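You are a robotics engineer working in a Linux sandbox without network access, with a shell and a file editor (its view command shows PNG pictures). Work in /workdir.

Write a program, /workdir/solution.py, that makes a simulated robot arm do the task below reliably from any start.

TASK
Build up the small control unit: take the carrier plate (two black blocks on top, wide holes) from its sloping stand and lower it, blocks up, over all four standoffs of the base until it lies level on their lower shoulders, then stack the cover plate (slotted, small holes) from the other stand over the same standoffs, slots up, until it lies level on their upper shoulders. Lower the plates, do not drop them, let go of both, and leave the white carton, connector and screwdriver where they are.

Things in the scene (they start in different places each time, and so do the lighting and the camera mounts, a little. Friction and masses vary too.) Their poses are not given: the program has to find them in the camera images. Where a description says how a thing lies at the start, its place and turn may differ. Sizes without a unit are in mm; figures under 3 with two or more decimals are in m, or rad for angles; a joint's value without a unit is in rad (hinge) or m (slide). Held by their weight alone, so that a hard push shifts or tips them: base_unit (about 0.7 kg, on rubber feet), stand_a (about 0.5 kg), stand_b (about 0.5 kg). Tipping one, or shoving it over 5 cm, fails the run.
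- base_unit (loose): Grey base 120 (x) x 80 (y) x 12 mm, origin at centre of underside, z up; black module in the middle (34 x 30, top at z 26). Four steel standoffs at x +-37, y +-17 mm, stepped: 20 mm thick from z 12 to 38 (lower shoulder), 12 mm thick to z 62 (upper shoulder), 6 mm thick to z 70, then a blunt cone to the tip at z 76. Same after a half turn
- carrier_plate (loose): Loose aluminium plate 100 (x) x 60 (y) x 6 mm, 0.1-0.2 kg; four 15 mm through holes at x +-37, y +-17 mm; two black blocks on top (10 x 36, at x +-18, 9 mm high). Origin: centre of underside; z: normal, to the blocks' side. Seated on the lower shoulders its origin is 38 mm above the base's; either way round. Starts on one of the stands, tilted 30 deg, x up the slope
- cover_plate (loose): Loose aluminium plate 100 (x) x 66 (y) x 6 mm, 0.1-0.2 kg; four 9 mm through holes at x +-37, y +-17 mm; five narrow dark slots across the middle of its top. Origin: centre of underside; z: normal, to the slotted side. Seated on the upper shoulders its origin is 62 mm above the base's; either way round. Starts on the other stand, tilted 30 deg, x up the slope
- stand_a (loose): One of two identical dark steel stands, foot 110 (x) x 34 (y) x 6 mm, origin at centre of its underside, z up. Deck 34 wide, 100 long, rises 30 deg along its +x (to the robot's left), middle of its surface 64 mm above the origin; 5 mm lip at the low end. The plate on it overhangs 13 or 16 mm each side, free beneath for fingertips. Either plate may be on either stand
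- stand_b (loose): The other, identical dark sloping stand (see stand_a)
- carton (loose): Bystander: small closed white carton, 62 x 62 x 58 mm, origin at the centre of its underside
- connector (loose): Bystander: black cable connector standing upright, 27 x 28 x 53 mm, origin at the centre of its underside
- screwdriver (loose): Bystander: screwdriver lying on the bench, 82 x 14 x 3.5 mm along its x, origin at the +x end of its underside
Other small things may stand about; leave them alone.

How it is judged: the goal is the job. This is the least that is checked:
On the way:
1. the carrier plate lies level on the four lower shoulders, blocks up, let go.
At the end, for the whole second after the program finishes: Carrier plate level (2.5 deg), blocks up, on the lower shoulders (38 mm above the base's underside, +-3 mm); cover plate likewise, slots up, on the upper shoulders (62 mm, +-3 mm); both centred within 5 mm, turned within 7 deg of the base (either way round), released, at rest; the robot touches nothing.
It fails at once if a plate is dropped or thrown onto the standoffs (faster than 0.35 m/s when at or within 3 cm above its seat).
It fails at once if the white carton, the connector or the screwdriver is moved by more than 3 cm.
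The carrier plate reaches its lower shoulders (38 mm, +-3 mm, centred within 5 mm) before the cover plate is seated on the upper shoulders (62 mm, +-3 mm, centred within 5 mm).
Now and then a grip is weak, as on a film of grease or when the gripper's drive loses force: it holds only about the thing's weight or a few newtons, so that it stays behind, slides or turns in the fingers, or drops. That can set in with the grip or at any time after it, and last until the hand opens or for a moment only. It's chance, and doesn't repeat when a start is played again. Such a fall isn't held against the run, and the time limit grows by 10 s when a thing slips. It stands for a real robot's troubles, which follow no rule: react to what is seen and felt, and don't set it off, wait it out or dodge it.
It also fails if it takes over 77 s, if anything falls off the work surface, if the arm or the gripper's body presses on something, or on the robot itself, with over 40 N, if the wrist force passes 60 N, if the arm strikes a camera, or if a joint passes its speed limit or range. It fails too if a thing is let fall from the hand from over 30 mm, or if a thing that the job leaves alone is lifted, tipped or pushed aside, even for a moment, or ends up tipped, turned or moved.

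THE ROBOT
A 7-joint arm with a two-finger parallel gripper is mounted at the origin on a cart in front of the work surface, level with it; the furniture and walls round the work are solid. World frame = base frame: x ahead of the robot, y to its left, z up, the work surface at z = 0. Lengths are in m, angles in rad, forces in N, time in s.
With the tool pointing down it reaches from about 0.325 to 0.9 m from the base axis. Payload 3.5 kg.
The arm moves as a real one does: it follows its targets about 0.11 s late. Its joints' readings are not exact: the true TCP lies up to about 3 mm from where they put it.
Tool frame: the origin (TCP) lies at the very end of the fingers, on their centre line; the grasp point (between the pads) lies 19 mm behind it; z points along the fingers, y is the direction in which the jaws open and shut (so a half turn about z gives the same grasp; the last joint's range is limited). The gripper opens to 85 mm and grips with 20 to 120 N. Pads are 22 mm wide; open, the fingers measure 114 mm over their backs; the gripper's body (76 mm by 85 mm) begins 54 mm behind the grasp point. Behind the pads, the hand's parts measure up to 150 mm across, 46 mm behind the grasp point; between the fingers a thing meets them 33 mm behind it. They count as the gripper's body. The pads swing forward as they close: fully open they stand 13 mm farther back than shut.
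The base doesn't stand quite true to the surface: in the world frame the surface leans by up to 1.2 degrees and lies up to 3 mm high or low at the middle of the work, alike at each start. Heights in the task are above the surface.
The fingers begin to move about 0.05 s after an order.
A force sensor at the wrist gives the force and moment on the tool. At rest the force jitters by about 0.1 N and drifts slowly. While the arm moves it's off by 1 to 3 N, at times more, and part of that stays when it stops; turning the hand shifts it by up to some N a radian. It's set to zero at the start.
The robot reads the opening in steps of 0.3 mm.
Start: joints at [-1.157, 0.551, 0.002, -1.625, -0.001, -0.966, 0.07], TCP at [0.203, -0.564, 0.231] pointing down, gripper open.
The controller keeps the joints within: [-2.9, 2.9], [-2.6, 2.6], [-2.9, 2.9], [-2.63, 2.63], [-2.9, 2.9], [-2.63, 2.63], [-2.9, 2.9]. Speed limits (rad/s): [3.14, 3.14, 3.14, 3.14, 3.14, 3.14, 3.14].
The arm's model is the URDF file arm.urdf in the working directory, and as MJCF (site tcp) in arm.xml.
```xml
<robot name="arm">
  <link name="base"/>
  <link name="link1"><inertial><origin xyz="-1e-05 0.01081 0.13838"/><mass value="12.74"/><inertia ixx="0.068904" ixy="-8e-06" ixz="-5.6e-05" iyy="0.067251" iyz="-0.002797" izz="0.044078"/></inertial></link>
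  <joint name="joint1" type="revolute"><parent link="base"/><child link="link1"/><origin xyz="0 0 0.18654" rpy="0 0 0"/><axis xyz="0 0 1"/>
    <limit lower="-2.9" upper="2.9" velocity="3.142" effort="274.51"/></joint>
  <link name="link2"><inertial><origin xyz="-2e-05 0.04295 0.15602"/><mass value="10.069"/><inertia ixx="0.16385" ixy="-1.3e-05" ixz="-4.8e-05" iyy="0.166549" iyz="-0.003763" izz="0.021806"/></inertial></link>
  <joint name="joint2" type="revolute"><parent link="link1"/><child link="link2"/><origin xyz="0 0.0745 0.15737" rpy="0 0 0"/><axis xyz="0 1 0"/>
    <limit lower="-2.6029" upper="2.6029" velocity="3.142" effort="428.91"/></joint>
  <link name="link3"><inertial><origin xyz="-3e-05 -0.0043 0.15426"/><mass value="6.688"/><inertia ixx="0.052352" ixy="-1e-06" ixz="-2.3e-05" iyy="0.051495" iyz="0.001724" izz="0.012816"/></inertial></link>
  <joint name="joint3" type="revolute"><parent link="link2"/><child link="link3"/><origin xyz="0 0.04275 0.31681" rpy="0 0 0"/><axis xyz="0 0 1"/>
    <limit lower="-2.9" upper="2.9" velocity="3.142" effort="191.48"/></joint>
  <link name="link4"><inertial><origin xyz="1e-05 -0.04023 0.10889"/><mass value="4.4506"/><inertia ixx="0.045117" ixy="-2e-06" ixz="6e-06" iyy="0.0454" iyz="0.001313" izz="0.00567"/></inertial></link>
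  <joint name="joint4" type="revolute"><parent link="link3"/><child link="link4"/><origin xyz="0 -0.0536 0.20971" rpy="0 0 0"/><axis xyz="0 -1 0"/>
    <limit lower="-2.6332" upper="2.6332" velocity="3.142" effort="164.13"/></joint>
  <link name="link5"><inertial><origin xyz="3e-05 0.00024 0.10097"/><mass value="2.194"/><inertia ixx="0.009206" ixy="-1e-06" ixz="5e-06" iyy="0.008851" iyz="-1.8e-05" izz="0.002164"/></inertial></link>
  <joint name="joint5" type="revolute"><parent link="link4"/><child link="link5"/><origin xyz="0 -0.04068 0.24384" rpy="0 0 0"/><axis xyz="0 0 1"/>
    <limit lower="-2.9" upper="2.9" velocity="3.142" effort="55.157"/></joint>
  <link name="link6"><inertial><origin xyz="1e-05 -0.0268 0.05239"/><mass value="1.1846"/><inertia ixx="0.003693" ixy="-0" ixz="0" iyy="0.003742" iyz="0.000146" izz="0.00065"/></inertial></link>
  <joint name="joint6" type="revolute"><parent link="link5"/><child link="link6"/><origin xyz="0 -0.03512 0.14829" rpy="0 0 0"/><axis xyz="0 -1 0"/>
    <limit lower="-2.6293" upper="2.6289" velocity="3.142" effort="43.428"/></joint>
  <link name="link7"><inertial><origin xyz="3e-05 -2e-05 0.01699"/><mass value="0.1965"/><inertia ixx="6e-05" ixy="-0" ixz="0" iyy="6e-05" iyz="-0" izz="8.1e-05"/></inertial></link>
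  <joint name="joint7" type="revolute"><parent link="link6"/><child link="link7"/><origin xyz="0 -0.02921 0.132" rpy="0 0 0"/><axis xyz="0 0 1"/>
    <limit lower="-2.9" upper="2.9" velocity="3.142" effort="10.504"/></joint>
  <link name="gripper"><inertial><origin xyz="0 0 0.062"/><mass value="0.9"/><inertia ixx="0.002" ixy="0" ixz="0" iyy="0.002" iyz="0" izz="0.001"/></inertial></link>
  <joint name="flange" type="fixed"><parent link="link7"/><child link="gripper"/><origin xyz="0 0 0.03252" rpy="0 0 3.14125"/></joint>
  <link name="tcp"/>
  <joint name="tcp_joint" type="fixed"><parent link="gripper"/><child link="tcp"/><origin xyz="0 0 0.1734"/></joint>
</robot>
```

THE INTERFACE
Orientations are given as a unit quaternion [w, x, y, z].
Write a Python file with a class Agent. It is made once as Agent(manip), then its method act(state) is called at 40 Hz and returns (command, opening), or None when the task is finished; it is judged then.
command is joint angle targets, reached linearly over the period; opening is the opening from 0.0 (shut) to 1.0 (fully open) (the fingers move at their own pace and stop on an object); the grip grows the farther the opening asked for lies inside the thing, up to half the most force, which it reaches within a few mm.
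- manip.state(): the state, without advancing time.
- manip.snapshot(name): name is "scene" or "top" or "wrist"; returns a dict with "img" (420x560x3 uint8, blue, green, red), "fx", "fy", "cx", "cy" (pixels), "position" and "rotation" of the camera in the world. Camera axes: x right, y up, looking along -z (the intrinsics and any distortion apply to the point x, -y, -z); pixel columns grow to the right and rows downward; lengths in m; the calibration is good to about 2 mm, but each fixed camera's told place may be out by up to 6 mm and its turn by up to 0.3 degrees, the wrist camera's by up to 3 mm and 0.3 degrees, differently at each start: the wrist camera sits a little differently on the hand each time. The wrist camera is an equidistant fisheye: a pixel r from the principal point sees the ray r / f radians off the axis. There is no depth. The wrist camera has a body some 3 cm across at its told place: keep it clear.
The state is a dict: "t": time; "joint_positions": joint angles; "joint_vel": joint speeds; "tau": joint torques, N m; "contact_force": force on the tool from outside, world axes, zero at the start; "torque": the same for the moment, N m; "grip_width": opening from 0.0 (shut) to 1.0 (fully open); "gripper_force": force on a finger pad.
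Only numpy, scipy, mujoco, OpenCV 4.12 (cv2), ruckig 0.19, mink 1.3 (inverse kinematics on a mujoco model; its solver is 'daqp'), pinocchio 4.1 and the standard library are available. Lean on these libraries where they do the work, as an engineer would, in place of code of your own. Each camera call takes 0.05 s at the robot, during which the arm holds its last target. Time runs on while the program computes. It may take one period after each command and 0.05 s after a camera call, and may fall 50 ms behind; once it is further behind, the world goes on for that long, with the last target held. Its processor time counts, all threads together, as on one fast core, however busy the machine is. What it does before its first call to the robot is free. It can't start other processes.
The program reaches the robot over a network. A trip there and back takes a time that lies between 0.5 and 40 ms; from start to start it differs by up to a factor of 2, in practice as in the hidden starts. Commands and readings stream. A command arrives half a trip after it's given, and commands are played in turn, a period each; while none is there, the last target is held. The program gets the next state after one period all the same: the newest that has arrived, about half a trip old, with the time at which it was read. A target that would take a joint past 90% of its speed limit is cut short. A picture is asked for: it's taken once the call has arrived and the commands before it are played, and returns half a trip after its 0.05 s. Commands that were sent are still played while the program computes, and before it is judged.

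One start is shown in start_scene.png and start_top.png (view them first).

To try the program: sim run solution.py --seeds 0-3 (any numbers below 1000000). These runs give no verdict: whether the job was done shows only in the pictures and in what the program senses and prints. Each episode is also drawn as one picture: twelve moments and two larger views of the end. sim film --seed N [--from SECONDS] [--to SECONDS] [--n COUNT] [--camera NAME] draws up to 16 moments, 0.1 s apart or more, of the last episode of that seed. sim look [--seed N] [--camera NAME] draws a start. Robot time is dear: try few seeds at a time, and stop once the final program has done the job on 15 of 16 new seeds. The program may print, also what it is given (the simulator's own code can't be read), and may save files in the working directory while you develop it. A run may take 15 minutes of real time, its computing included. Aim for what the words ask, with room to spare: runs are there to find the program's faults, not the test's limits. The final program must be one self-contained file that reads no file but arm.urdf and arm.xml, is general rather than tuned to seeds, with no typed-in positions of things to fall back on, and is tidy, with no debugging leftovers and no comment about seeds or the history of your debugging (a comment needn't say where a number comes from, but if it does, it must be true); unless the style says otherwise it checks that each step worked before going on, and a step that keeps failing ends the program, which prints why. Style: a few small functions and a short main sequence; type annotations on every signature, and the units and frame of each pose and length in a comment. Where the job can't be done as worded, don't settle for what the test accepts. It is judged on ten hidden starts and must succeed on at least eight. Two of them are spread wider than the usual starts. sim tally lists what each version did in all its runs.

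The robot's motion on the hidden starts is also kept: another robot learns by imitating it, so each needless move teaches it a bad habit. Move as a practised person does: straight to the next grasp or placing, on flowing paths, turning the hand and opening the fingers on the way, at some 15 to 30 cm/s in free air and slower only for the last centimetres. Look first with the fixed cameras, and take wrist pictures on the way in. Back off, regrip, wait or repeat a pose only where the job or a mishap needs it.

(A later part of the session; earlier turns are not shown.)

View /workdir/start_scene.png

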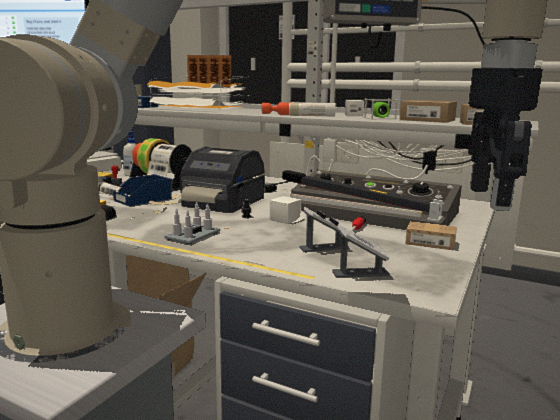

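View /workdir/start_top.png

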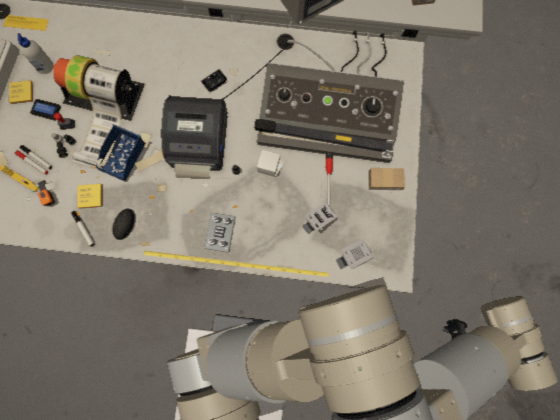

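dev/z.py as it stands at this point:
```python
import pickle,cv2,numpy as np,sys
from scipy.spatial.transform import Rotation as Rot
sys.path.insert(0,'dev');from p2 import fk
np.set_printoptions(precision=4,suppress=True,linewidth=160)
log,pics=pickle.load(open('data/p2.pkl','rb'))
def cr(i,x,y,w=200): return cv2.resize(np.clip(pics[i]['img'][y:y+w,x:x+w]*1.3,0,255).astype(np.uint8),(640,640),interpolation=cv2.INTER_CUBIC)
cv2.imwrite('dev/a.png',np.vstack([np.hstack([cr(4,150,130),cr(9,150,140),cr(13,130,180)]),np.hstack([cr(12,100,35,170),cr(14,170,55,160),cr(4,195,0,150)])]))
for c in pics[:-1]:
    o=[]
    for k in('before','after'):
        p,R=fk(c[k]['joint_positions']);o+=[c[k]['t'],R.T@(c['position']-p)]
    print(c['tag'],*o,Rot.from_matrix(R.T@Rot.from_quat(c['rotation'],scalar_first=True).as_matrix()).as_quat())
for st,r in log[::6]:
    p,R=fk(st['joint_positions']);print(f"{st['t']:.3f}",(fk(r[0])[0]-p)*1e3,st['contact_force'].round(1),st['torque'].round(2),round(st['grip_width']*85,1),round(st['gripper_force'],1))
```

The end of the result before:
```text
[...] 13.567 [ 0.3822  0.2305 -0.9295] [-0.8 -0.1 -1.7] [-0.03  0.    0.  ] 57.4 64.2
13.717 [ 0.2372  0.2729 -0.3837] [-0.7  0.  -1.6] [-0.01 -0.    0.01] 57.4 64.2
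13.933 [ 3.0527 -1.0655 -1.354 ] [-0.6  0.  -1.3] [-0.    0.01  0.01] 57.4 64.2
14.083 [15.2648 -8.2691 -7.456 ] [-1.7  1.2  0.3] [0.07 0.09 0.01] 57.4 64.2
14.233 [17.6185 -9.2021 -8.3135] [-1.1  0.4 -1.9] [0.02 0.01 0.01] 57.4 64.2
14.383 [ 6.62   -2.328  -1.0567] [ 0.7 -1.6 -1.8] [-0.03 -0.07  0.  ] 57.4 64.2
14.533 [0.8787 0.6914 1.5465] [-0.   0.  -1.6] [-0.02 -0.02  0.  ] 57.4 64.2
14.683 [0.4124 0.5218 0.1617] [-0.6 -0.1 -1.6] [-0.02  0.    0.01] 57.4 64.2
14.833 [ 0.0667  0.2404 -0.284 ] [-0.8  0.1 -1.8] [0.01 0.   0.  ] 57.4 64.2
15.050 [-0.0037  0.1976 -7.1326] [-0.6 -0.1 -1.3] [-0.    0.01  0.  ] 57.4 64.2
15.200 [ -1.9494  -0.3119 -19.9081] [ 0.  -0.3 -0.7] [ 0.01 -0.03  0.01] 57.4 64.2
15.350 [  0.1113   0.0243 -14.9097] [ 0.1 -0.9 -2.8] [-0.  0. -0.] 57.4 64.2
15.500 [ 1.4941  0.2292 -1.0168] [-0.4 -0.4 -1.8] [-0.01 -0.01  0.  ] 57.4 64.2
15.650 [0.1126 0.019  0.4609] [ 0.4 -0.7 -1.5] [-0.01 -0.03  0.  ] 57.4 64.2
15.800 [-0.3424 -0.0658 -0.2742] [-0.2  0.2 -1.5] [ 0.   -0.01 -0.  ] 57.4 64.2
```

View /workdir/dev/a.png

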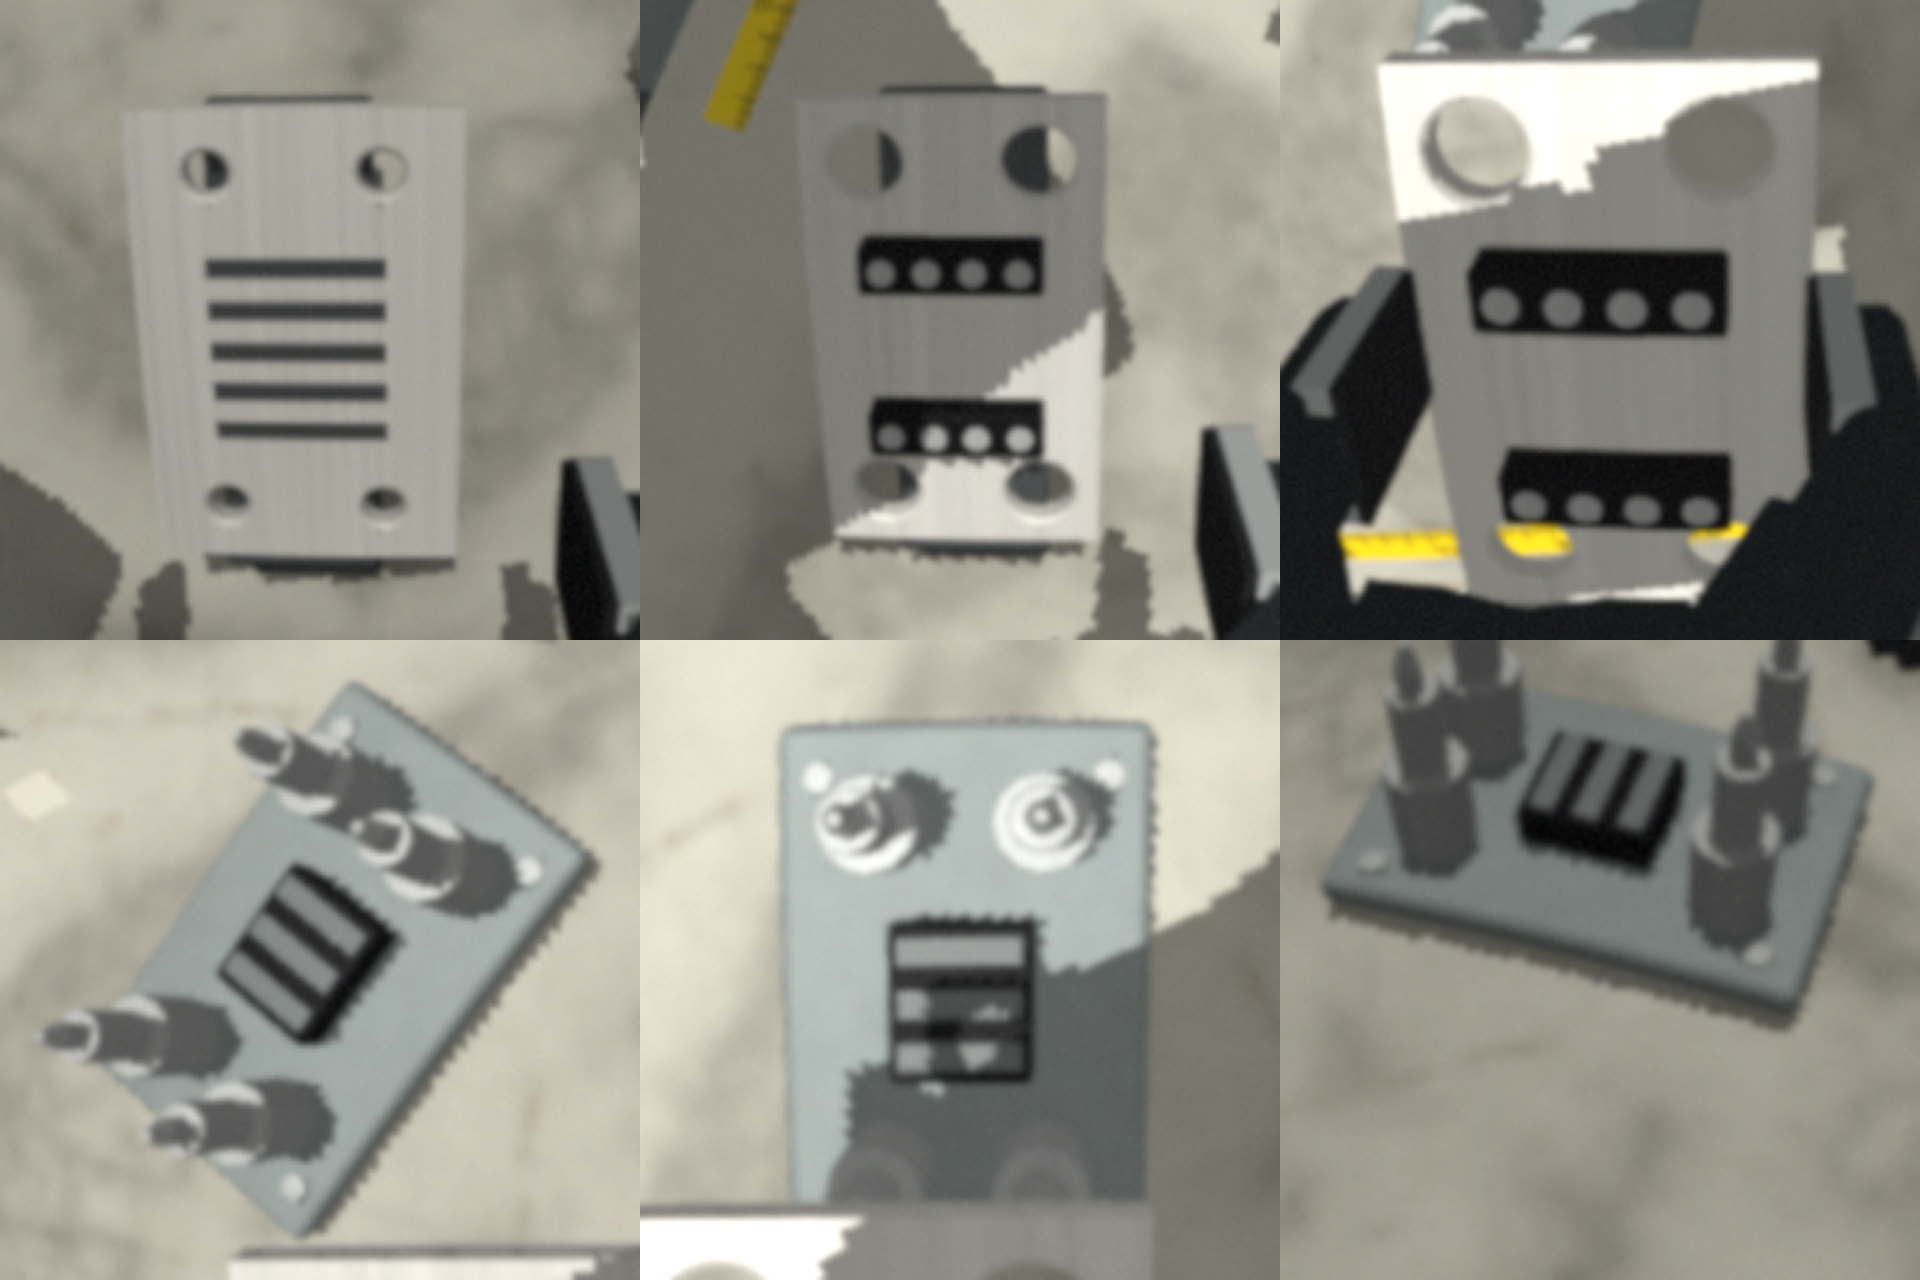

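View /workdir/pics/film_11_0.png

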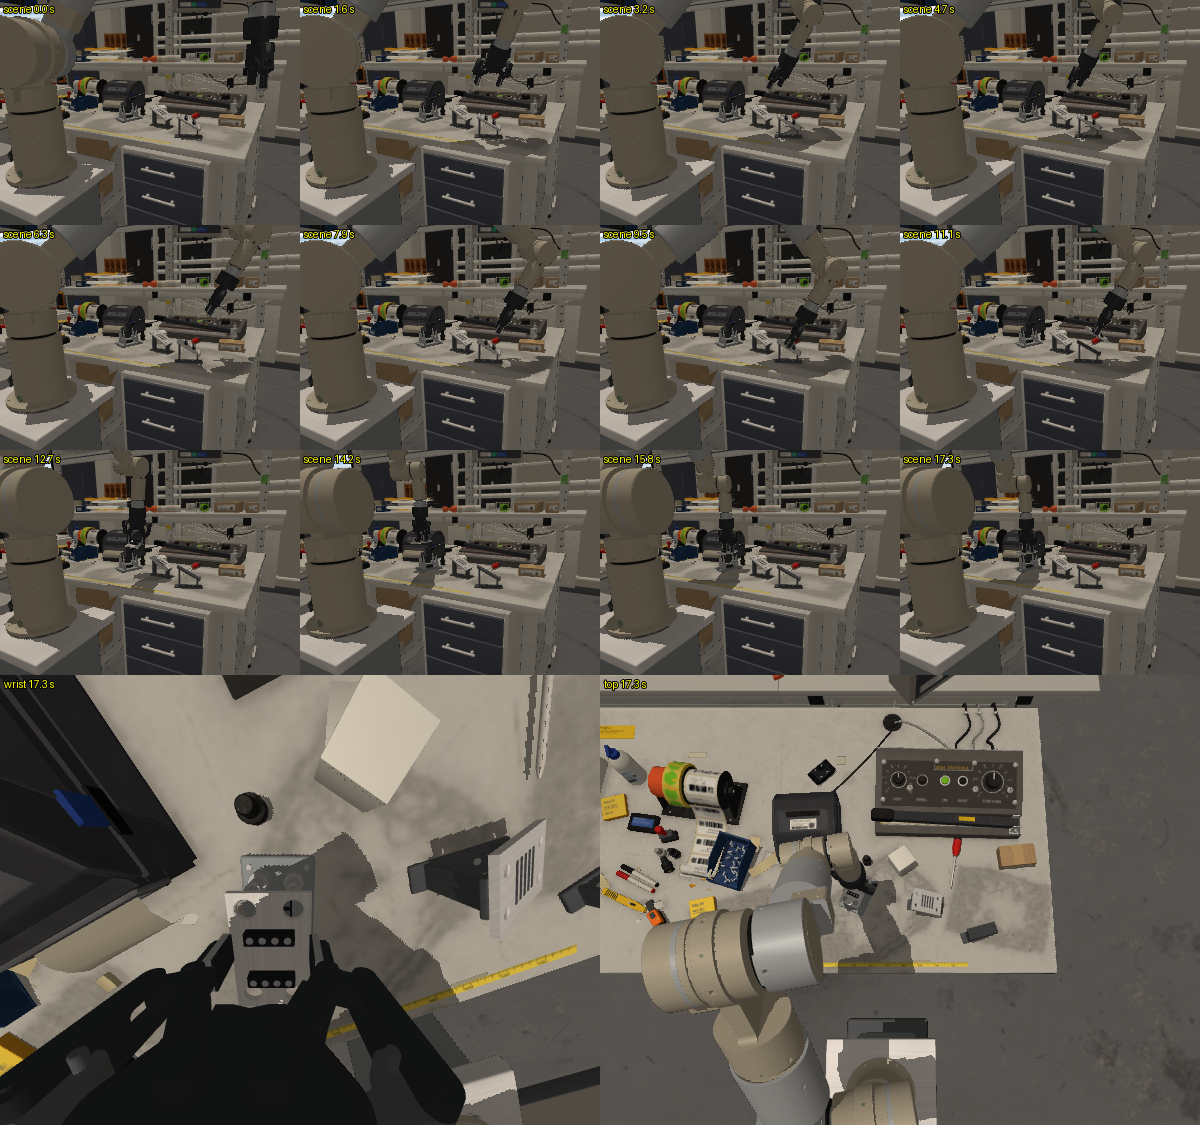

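```bash
cd /workdir; python -c "
import mujoco;print(mujoco.__version__);print(mujoco.mj_multiRay.__doc__[:1200])"
cat > dev/vis.py <<'E'
from __future__ import annotations
from dataclasses import dataclass, field
import cv2, mujoco
import numpy as np
from scipy.spatial.transform import Rotation

Array = np.ndarray
Pose = np.ndarray
MM = 1e-3
cv2.setNumThreads(1)


def pose_at(position: Array | tuple = (0, 0, 0), yaw: float = 0.0, pitch: float = 0.0) -> Pose:
    """Pose at a position (m), turned about z and then about its own y (rad)."""
    cy, sy, cp, sp = np.cos(yaw), np.sin(yaw), np.cos(pitch), np.sin(pitch)
    x, y, z = position
    return np.array([[cy * cp, -sy, cy * sp, x], [sy * cp, cy, sy * sp, y], [-sp, 0, cp, z], [0, 0, 0, 1]])


def nudged(pose: Pose, step: Array) -> Pose:
    """The pose shifted by step[:3] (m) and turned in place by step[3:] (rad), in world axes."""
    out = pose.copy()
    out[:3, 3] += step[:3]
    out[:3, :3] = cv2.Rodrigues(step[3:])[0] @ pose[:3, :3]
    return out


def step_between(start: Pose, end: Pose) -> Array:
    """The step (m and rad, world axes) by which `nudged` takes start to end."""
    turn = Rotation.from_matrix(end[:3, :3] @ start[:3, :3].T).as_rotvec()
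    return np.r_[end[:3, 3] - start[:3, 3], turn]


@dataclass(frozen=True)
class Shape:
    """An upright box, or a cylinder if it has one size only; mm, in its part's frame."""
    tone: str
    centre: tuple[float, float]
    size: tuple[float, ...]
    bottom: float
    top: float

    def rim(self) -> tuple[Array, Array]:
        """Points (mm) some 3 mm apart round the outline, and their outward normals."""
        if len(self.size) == 1:
            angles = np.linspace(0, 2 * np.pi, max(8, round(self.size[0] * 1.2)), endpoint=False)
            normals = np.c_[np.cos(angles), np.sin(angles)]
            return self.centre + normals * self.size[0] / 2, normals
        points, normals = [], []
        for normal in np.array([(1, 0), (0, 1), (-1, 0), (0, -1)]):
            along = normal[::-1] * self.size
            count = max(1, round(np.abs(along).sum() / 3.5))
            spots = (np.arange(count) + 0.5) / count - 0.5
            points += [self.centre + normal * self.size / 2 + s * along for s in spots]
            normals += [normal] * count
        return np.array(points), np.array(normals, float)


class Part:
    def __init__(self, name: str, shapes: list[Shape]) -> None:
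        self.name, self.shapes = name, shapes
        rows = []
        for si, shape in enumerate(shapes):
            for xy, normal in zip(*shape.rim()):
                for z, side, sign in EDGE_RULES[shape.tone]:
                    rows.append([*xy * MM, getattr(shape, z) * MM, *normal, side, sign, si])
        self.rims = np.array(rows)
        self.posts = np.array([[*s.centre, z, s.size[0] / 2] for s in shapes if s.tone == "metal" and len(s.size) == 1
                               for z in np.arange(s.bottom + 3, s.top, 4)]).reshape(-1, 4) * MM

    def edges(self, eye: Array) -> tuple[Array, Array, Array, Array]:
        points, normals = self.rims[:, :3], self.rims[:, 3:5]
        facing = np.sign(np.sum((eye[:2] - points[:, :2]) * normals, axis=1))
        keep = facing * self.rims[:, 5] >= 0
        across = (eye[:2] - self.posts[:, :2])[:, ::-1] * (1, -1)
        across /= np.linalg.norm(across, axis=1, keepdims=True)
        across, posts = np.r_[across, -across], np.tile(self.posts, (2, 1))
        flanks = np.c_[posts[:, :2] + across * posts[:, 3:], posts[:, 2]]
        outward = np.pad(np.r_[normals[keep], across], ((0, 0), (0, 1)))
        along = np.r_[np.cross(outward[:keep.sum()], (0, 0, 1)), np.tile((0, 0, 1), (len(posts), 1))]
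        self.ids = np.r_[self.rims[keep, 7], -np.ones(len(posts))]
        return np.r_[points[keep], flanks], along, outward, np.r_[self.rims[keep, 6], np.zeros(len(posts))]


EDGE_RULES = {
    "black": [("top", -1, 1), ("bottom", 1, 1)],
    "metal": [("top", -1, 0), ("top", 1, -1)],
    "dark mark": [("top", 0, 1)],
    "light mark": [("top", 0, -1)],
    "hole": [("top", 0, 0)],
}
PINS = [(x, y) for x in (-37, 37) for y in (-17, 17)]
BASE = Part("base", [
    Shape("metal", (0, 0), (119, 79), 0, 11.5),
    Shape("black", (0, 0), (34, 30), 12, 26),
    *[Shape("light mark", (x, 0), (6, 26), 26.4, 26.4) for x in (-11, 0, 11)],
    *[Shape("light mark", (x, y), (6,), 13, 13) for x in (-50, 50) for y in (-32, 32)],
    *[Shape("metal", xy, (d,), *z) for xy in PINS for d, z in ((20, (12, 38)), (12, (38, 62)), (6, (62, 70)))]])
CARRIER = Part("carrier", [
    Shape("metal", (0, 0), (100, 60), 0, 6),
    *[Shape("hole", xy, (15,), 6, 6) for xy in PINS],
    *[Shape("black", (x, 0), (10, 36), 6, 15) for x in (-18, 18)],
    *[Shape("light mark", (x, y), (5.5,), 15.4, 15.4) for x in (-18, 18) for y in (-13.5, -4.5, 4.5, 13.5)]])
COVER = Part("cover", [
    Shape("metal", (0, 0), (100, 66), 0, 6),
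    *[Shape("hole", xy, (9,), 6, 6) for xy in PINS],
    *[Shape("dark mark", (x, 0), (3.5, 36), 6.2, 6.2) for x in (-18, -9, 0, 9, 18)]])
HAND = Part("hand", [
    Shape("black", (0, 0), (84,), -170, -73),
    Shape("black", (0, 0), (40, 150), -110, -60),
    *[Shape("black", (0, y), (28, 32), -60, -3) for y in (-50, 50)]])
PARTS = [BASE, CARRIER, COVER, HAND]


class Occluders:
    def __init__(self) -> None:
        spec = mujoco.MjSpec()
        for part in PARTS:
            body = spec.worldbody.add_body(name=part.name, mocap=True)
            for s in part.shapes:
                if s.top > s.bottom:
                    half = (np.r_[s.size, s.top - s.bottom] / 2 - 0.15) * MM
                    kind = mujoco.mjtGeom.mjGEOM_BOX if len(half) == 3 else mujoco.mjtGeom.mjGEOM_CYLINDER
                    body.add_geom(type=kind, size=np.resize(half, 3), pos=np.r_[s.centre, (s.top + s.bottom) / 2] * MM)
        self.model = spec.compile()
        self.data = mujoco.MjData(self.model)

    def clear(self, eye: Array, points: Array, layout: dict[Part, Pose]) -> Array:
        for index, part in enumerate(PARTS):
            pose = layout.get(part, pose_at((0, 0, -9)))
            self.data.mocap_pos[index] = pose[:3, 3]
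            mujoco.mju_mat2Quat(self.data.mocap_quat[index], pose[:3, :3].ravel())
        mujoco.mj_kinematics(self.model, self.data)
        mujoco.mj_comPos(self.model, self.data)
        hit, share = np.zeros(len(points), np.int32), np.zeros(len(points))
        mujoco.mj_multiRay(self.model, self.data, eye, (points - eye).ravel(), None, 1, -1, hit, share, None, len(points), 5.0)
        return (hit < 0) | (share > 1)


OCCLUDERS = Occluders()


class View:
    def __init__(self, shot: dict, fisheye: bool) -> None:
        self.fisheye = fisheye
        self.layout: dict[Part, Pose] = {}
        self.eye = np.array(shot["position"], float)
        self.axes = Rotation.from_quat(shot["rotation"], scalar_first=True).as_matrix() * (1, -1, -1)
        self.focal, self.centre = np.array([shot["fx"], shot["fy"]]), np.array([shot["cx"], shot["cy"]])
        grey = cv2.GaussianBlur(cv2.cvtColor(shot["img"], cv2.COLOR_BGR2GRAY).astype(np.float32), (3, 3), 0.6)
        self.slope = cv2.merge([cv2.Scharr(grey, -1, 1, 0, scale=1 / 32), cv2.Scharr(grey, -1, 0, 1, scale=1 / 32)])
        self.level = cv2.blur(grey, (7, 7)) + 20
        gx, gy = cv2.split(self.slope)
        size = cv2.magnitude(gx, gy) + 1e-6
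        scale = 1 / (size + 0.03 * self.level)
        self.field = cv2.merge([gx * scale, gy * scale, (gx * gx - gy * gy) * scale / size, 2 * gx * gy * scale / size])

    def project(self, points: Array) -> Array:
        local = (points - self.eye) @ self.axes
        if not self.fisheye:
            return self.centre + self.focal * local[..., :2] / local[..., 2:]
        radius = np.hypot(local[..., :1], local[..., 1:2]) + 1e-12
        return self.centre + self.focal * local[..., :2] / radius * np.arctan2(radius, local[..., 2:])

    def on_level(self, pixel: Array, height: float) -> Array:
        flat = (pixel - self.centre) / self.focal
        angle = np.linalg.norm(flat) + 1e-12
        ray = self.axes @ np.r_[flat, angle / np.tan(angle) if self.fisheye else 1]
        return self.eye + ray * (height - self.eye[2]) / ray[2]

    def edges(self, part: Part, pose: Pose):
        turn, origin = pose[:3, :3], pose[:3, 3]
        points, along, outward, sign = part.edges((self.eye - origin) @ turn)
        points = points @ turn.T + origin
        pixels = self.project(points)
        keep = OCCLUDERS.clear(self.eye, points, {**self.layout, part: pose})
        keep &= np.all((pixels > 3) & (pixels < np.array(self.level.shape[::-1]) - 4), axis=1)
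        points, pixels = points[keep], pixels[keep]
        jacobian = (self.project(points[:, None] + 1e-5 * np.eye(3)) - pixels[:, None]) / 1e-5
        normals = np.einsum("ni,nij->nj", along[keep] @ turn.T, jacobian)[:, ::-1] * (1, -1)
        normals *= np.sign(np.einsum("ni,nij,nj->n", outward[keep] @ turn.T, jacobian, normals) + 1e-12)[:, None]
        normals /= np.linalg.norm(normals, axis=1, keepdims=True) + 1e-12
        shift = np.einsum("nij,nj->ni", jacobian, normals)
        self.ids = part.ids[keep]
        return pixels, normals, sign[keep], np.c_[shift, np.cross(points - origin, shift)]

    def offsets(self, pixels, normals, sign, reach):
        steps = np.arange(-reach - 0.5, reach + 0.6, 0.5)
        grid = (pixels[:, None] + steps[:, None] * normals[:, None]).astype(np.float32)
        slope = cv2.remap(self.slope, grid, None, cv2.INTER_CUBIC)
        across = np.einsum("nsj,nj->ns", slope, normals)
        across = np.where(sign[:, None] == 0, np.abs(across), across * sign[:, None])
        before, middle, after = across[:, :-2], across[:, 1:-1], across[:, 2:]
        aligned = middle > 0.85 * np.linalg.norm(slope[:, 1:-1], axis=2)
        level = self.level[tuple(pixels.astype(int).T[::-1])][:, None]
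        strength = aligned * (middle >= before) * (middle > after) * middle ** 2 / (middle ** 2 + (0.025 * level) ** 2)
        best = np.arange(len(pixels)), np.argmax(strength / (1 + (steps[1:-1] / reach) ** 2), axis=1)
        peak = 0.25 * (after - before) / np.maximum(2 * middle - before - after, 1e-6)
        return steps[1:-1][best[1]] + np.clip(peak[best], -0.5, 0.5), strength[best]


def refine(part, pose, views, spread, prior=None, reaches=(4, 3, 2, 1.5)):
    prior = pose if prior is None else prior
    axes = np.kron(np.eye(2), prior[:3, :3])
    stiffness = axes @ np.diag(np.asarray(spread, float) ** -2) @ axes.T
    for reach in reaches:
        found = []
        for view in views:
            *edges, rows = view.edges(part, pose)
            if len(rows):
                found.append((rows, *view.offsets(*edges, reach)))
        if not found:
            return pose, 0.0
        rows, offsets, strength = map(np.concatenate, zip(*found))
        step, pull = np.zeros(6), stiffness @ step_between(pose, prior)
        for _ in range(4):
            weight = strength / (1 + ((offsets - rows @ step) / (0.4 * reach)) ** 2) ** 2
            step = np.linalg.solve(rows.T * weight @ rows + stiffness, rows.T * weight @ offsets + pull)
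        pose = nudged(pose, step)
    return pose, float(np.mean(strength * (np.abs(offsets - rows @ step) < 0.8)))


def slide(view, part, pose, reach):
    pixels, normals, sign, _ = view.edges(part, pose)
    if len(pixels) < 30:
        return pose, 0.0
    nx, ny = normals.T
    votes = np.c_[sign * nx, sign * ny, (sign == 0) * (nx * nx - ny * ny), (sign == 0) * 2 * nx * ny]
    cells = np.rint(pixels).astype(int)
    low = cells.min(axis=0)
    template = np.zeros((*(np.ptp(cells, axis=0) + 1)[::-1], 4), np.float32)
    np.add.at(template, tuple((cells - low).T[::-1]), votes)
    start, stop = np.maximum(low - reach, 0), cells.max(axis=0) + reach + 1
    scores = cv2.matchTemplate(view.field[start[1]:stop[1], start[0]:stop[0]], template, cv2.TM_CCORR)
    _, score, _, spot = cv2.minMaxLoc(scores)
    moved = pose.copy()
    moved[:3, 3] = view.on_level(view.project(pose[:3, 3]) + spot + start - low, pose[2, 3])
    return moved, score / len(pixels)
E
cat > dev/draw.py <<'E'
import cv2,numpy as np
def overlay(img,view,part,pose,size=480,gain=1.3):
    px,n,s,_=view.edges(part,pose)
    if not len(px): return np.zeros((size,size,3),np.uint8)
    c=(px.min(0)+px.max(0))/2;k=size/(np.ptp(px,axis=0).max()*1.25)
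    M=np.array([[k,0,size/2-k*c[0]],[0,k,size/2-k*c[1]]])
    im=cv2.warpAffine(np.clip(img*gain,0,255).astype(np.uint8),M,(size,size),flags=cv2.INTER_CUBIC)
    for p,ss in zip(px,s):
        q=(p*k+M[:,2])*16;cv2.circle(im,(int(q[0]),int(q[1])),20,{0:(0,255,255),1:(0,0,255),-1:(0,255,0)}[int(ss)],-1,cv2.LINE_AA,4)
    return im
def sheet(ims,n=4,f='dev/a.png'):
    ims=list(ims)
    while len(ims)%n: ims.append(ims[0]*0)
    cv2.imwrite(f,np.vstack([np.hstack(ims[i:i+n]) for i in range(0,len(ims),n)]))
def desc(T):
    from scipy.spatial.transform import Rotation
    return f"{np.round(T[:3,3]*1e3,1)} ypr {np.round(Rotation.from_matrix(T[:3,:3]).as_euler('ZYX',degrees=True),2)}"
E
cat > dev/t1.py <<'E'
import pickle,time
from vis import *;from draw import *
log,pics=pickle.load(open('data/p2.pkl','rb'))
r=np.radians
ims=[]
CAM=np.eye(4);CAM[:3,3]=(.0787,.0235,-.1426);CAM[:3,:3]=Rotation.from_quat([.6986,.6986,.1099,.1091]).as_matrix()
def mk(i):
    c=pics[i];v=View(c,True);T=np.eye(4);T[:3,3]=c['position'];T[:3,:3]=Rotation.from_quat(c['rotation'],scalar_first=True).as_matrix()
    v.layout[HAND]=T@np.linalg.inv(CAM);return v
held=pose_at((0,0,-.007))@np.diag([1,-1,-1,1.])
res={}
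for part,p0,ii in((COVER,pose_at((.5447,-.138,.064),r(83),r(-30)),(0,1,2,3,4,7,10)),(CARRIER,pose_at((.454,-.298,.064),r(108),r(-30)),(5,6,7,8,9,10)),(CARRIER,None,(12,13,14,15,16)),(BASE,pose_at((.584,.0675,0),r(-25)),(4,12,13,14,15,16))):
  for i in ii:
    t=time.process_time();v=mk(i);t1=time.process_time()
    g=p0 if p0 is not None else v.layout[HAND]@held
    if part is BASE and i>10: v.layout[CARRIER]=v.layout[HAND]@held
    p,s=max((slide(v,part,nudged(g,np.r_[0,0,0,0,0,r(a)]),20) for a in(-6,-3,0,3,6)),key=lambda x:x[1]);t2=time.process_time()
    p,q=refine(part,p,[v],[.01]*3+[.02,.02,.1] if part is BASE else [.01]*3+[.05]*3);t3=time.process_time()
    res[part.name,i]=p
    print(part.name,i,desc(p if p0 is not None else np.diag([1,-1,-1,1.])@np.linalg.inv(v.layout[HAND])@p),round(s,2),round(q,2),np.round([t1-t,t2-t1,t3-t2],3))
    if (part.name,i) in [('cover',4),('carrier',9),('carrier',13),('base',12),('base',13),('base',14)]: ims.append(overlay(pics[i]['img'],v,part,p,640))
sheet(ims,3)
pickle.dump(res,open('data/res.pkl','wb'))
E
python dev/t1.py
```

View /workdir/dev/a.png

```text
3.10.0
mj_multiRay(m: mujoco._structs.MjModel, d: mujoco._structs.MjData, pnt: typing.Annotated[numpy.typing.NDArray[numpy.float64], "[3, 1]"], vec: typing.Annotated[numpy.typing.NDArray[numpy.float64], "[m, 1]"], geomgroup: typing.Annotated[numpy.typing.NDArray[numpy.uint8], "[6, 1]"] | None, flg_static: bool, bodyexclude: typing.SupportsInt | typing.SupportsIndex, geomid: typing.Annotated[numpy.typing.NDArray[numpy.int32], "[m, 1]", "flags.writeable"], dist: typing.Annotated[numpy.typing.NDArray[numpy.float64], "[m, 1]", "flags.writeable"], normal: typing.Annotated[numpy.typing.NDArray[numpy.float64], "[m, 1]", "flags.writeable"] | None, nray: typing.SupportsInt | typing.SupportsIndex, cutoff: typing.SupportsFloat | typing.SupportsIndex) -> None

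Intersect multiple rays emanating from a single point, compute normals if given. Similar semantics to mj_ray, but vec, normal and dist are arrays. Geoms further than cutoff are ignored.

cover 0 [ 543.1 -138.8   62.1] ypr [ 8.278e+01 -3.019e+01  5.000e-02] 0.74 0.84 [0.006 0.022 0.005]
cover 1 [ 543.9 -138.3   61.6] ypr [ 82.76 -30.59   0.49] 0.68 0.81 [0.004 0.021 0.004]
cover 2 [ 544.1 -138.2   61.9] ypr [ 82.68 -30.56   0.43] 0.68 0.8 [0.003 0.019 0.004]
cover 3 [ 544.4 -138.1   61.7] ypr [ 82.67 -30.44   0.62] 0.68 0.8 [0.002 0.019 0.004]
cover 4 [ 545.1 -137.9   61.6] ypr [ 82.75 -30.83   0.7 ] 0.73 0.81 [0.002 0.022 0.004]
cover 7 [ 545.1 -139.1   60.5] ypr [ 82.71 -30.07   0.31] 0.74 0.88 [0.002 0.019 0.004]
cover 10 [ 546.8 -137.8   59.4] ypr [ 82.68 -30.59   0.7 ] 0.72 0.89 [0.002 0.025 0.005]
carrier 5 [ 457.2 -302.    59.7] ypr [107.45 -28.45   0.48] 0.66 0.67 [0.002 0.017 0.004]
carrier 6 [ 457.3 -301.1   58.3] ypr [107.92 -29.55   0.16] 0.59 0.66 [0.002 0.018 0.005]
carrier 7 [ 457.4 -301.1   57.9] ypr [107.89 -29.59   0.26] 0.61 0.71 [0.002 0.018 0.004]
carrier 8 [ 457.7 -301.    57.8] ypr [107.84 -29.62   0.26] 0.61 0.7 [0.002 0.018 0.004]
carrier 9 [ 458.3 -300.7   58.5] ypr [ 1.0778e+02 -3.0540e+01 -1.0000e-02] 0.58 0.65 [0.002 0.021 0.004]
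carrier 10 [ 459.4 -302.3   60. ] ypr [107.71 -26.8    0.24] 0.54 0.59 [0.002 0.022 0.004]
carrier 12 [-8.8 -1.7  6.4] ypr [ 0.4   1.8  -0.38] 0.47 0.58 [0.002 0.025 0.004]
carrier 13 [-8.7 -1.6  7.4] ypr [0.12 2.63 0.22] 0.56 0.54 [0.002 0.023 0.004]
carrier 14 [-8.7 -2.   7. ] ypr [ 0.63  2.38 -0.67] 0.57 0.55 [0.002 0.024 0.004]
carrier 15 [-8.7 -1.7  7.4] ypr [ 0.27  2.7  -0.18] 0.57 0.54 [0.002 0.025 0.004]
carrier 16 [-8.8 -1.7  7.3] ypr [ 0.16  2.81 -0.08] 0.6 0.61 [0.002 0.025 0.004]
base 4 [584.9  68.6  -0.9] ypr [-25.12   0.71   0.66] 0.48 0.55 [0.002 0.022 0.006]
base 12 [5.839e+02 6.870e+01 4.000e-01] ypr [-25.3    0.38   1.23] 0.5 0.58 [0.002 0.027 0.008]
base 13 [582.7  69.4  -3.4] ypr [-24.68   0.82   1.16] 0.47 0.62 [0.003 0.022 0.007]
base 14 [582.   68.1  -2.3] ypr [-25.65   0.69  -0.56] 0.5 0.56 [0.003 0.022 0.005]
base 15 [582.   68.5   4.3] ypr [-24.8    0.5    1.01] 0.4 0.51 [0.002 0.021 0.004]
base 16 [582.7  68.7   3.4] ypr [-25.34   0.     0.72] 0.55 0.59 [0.002 0.025 0.005]
```

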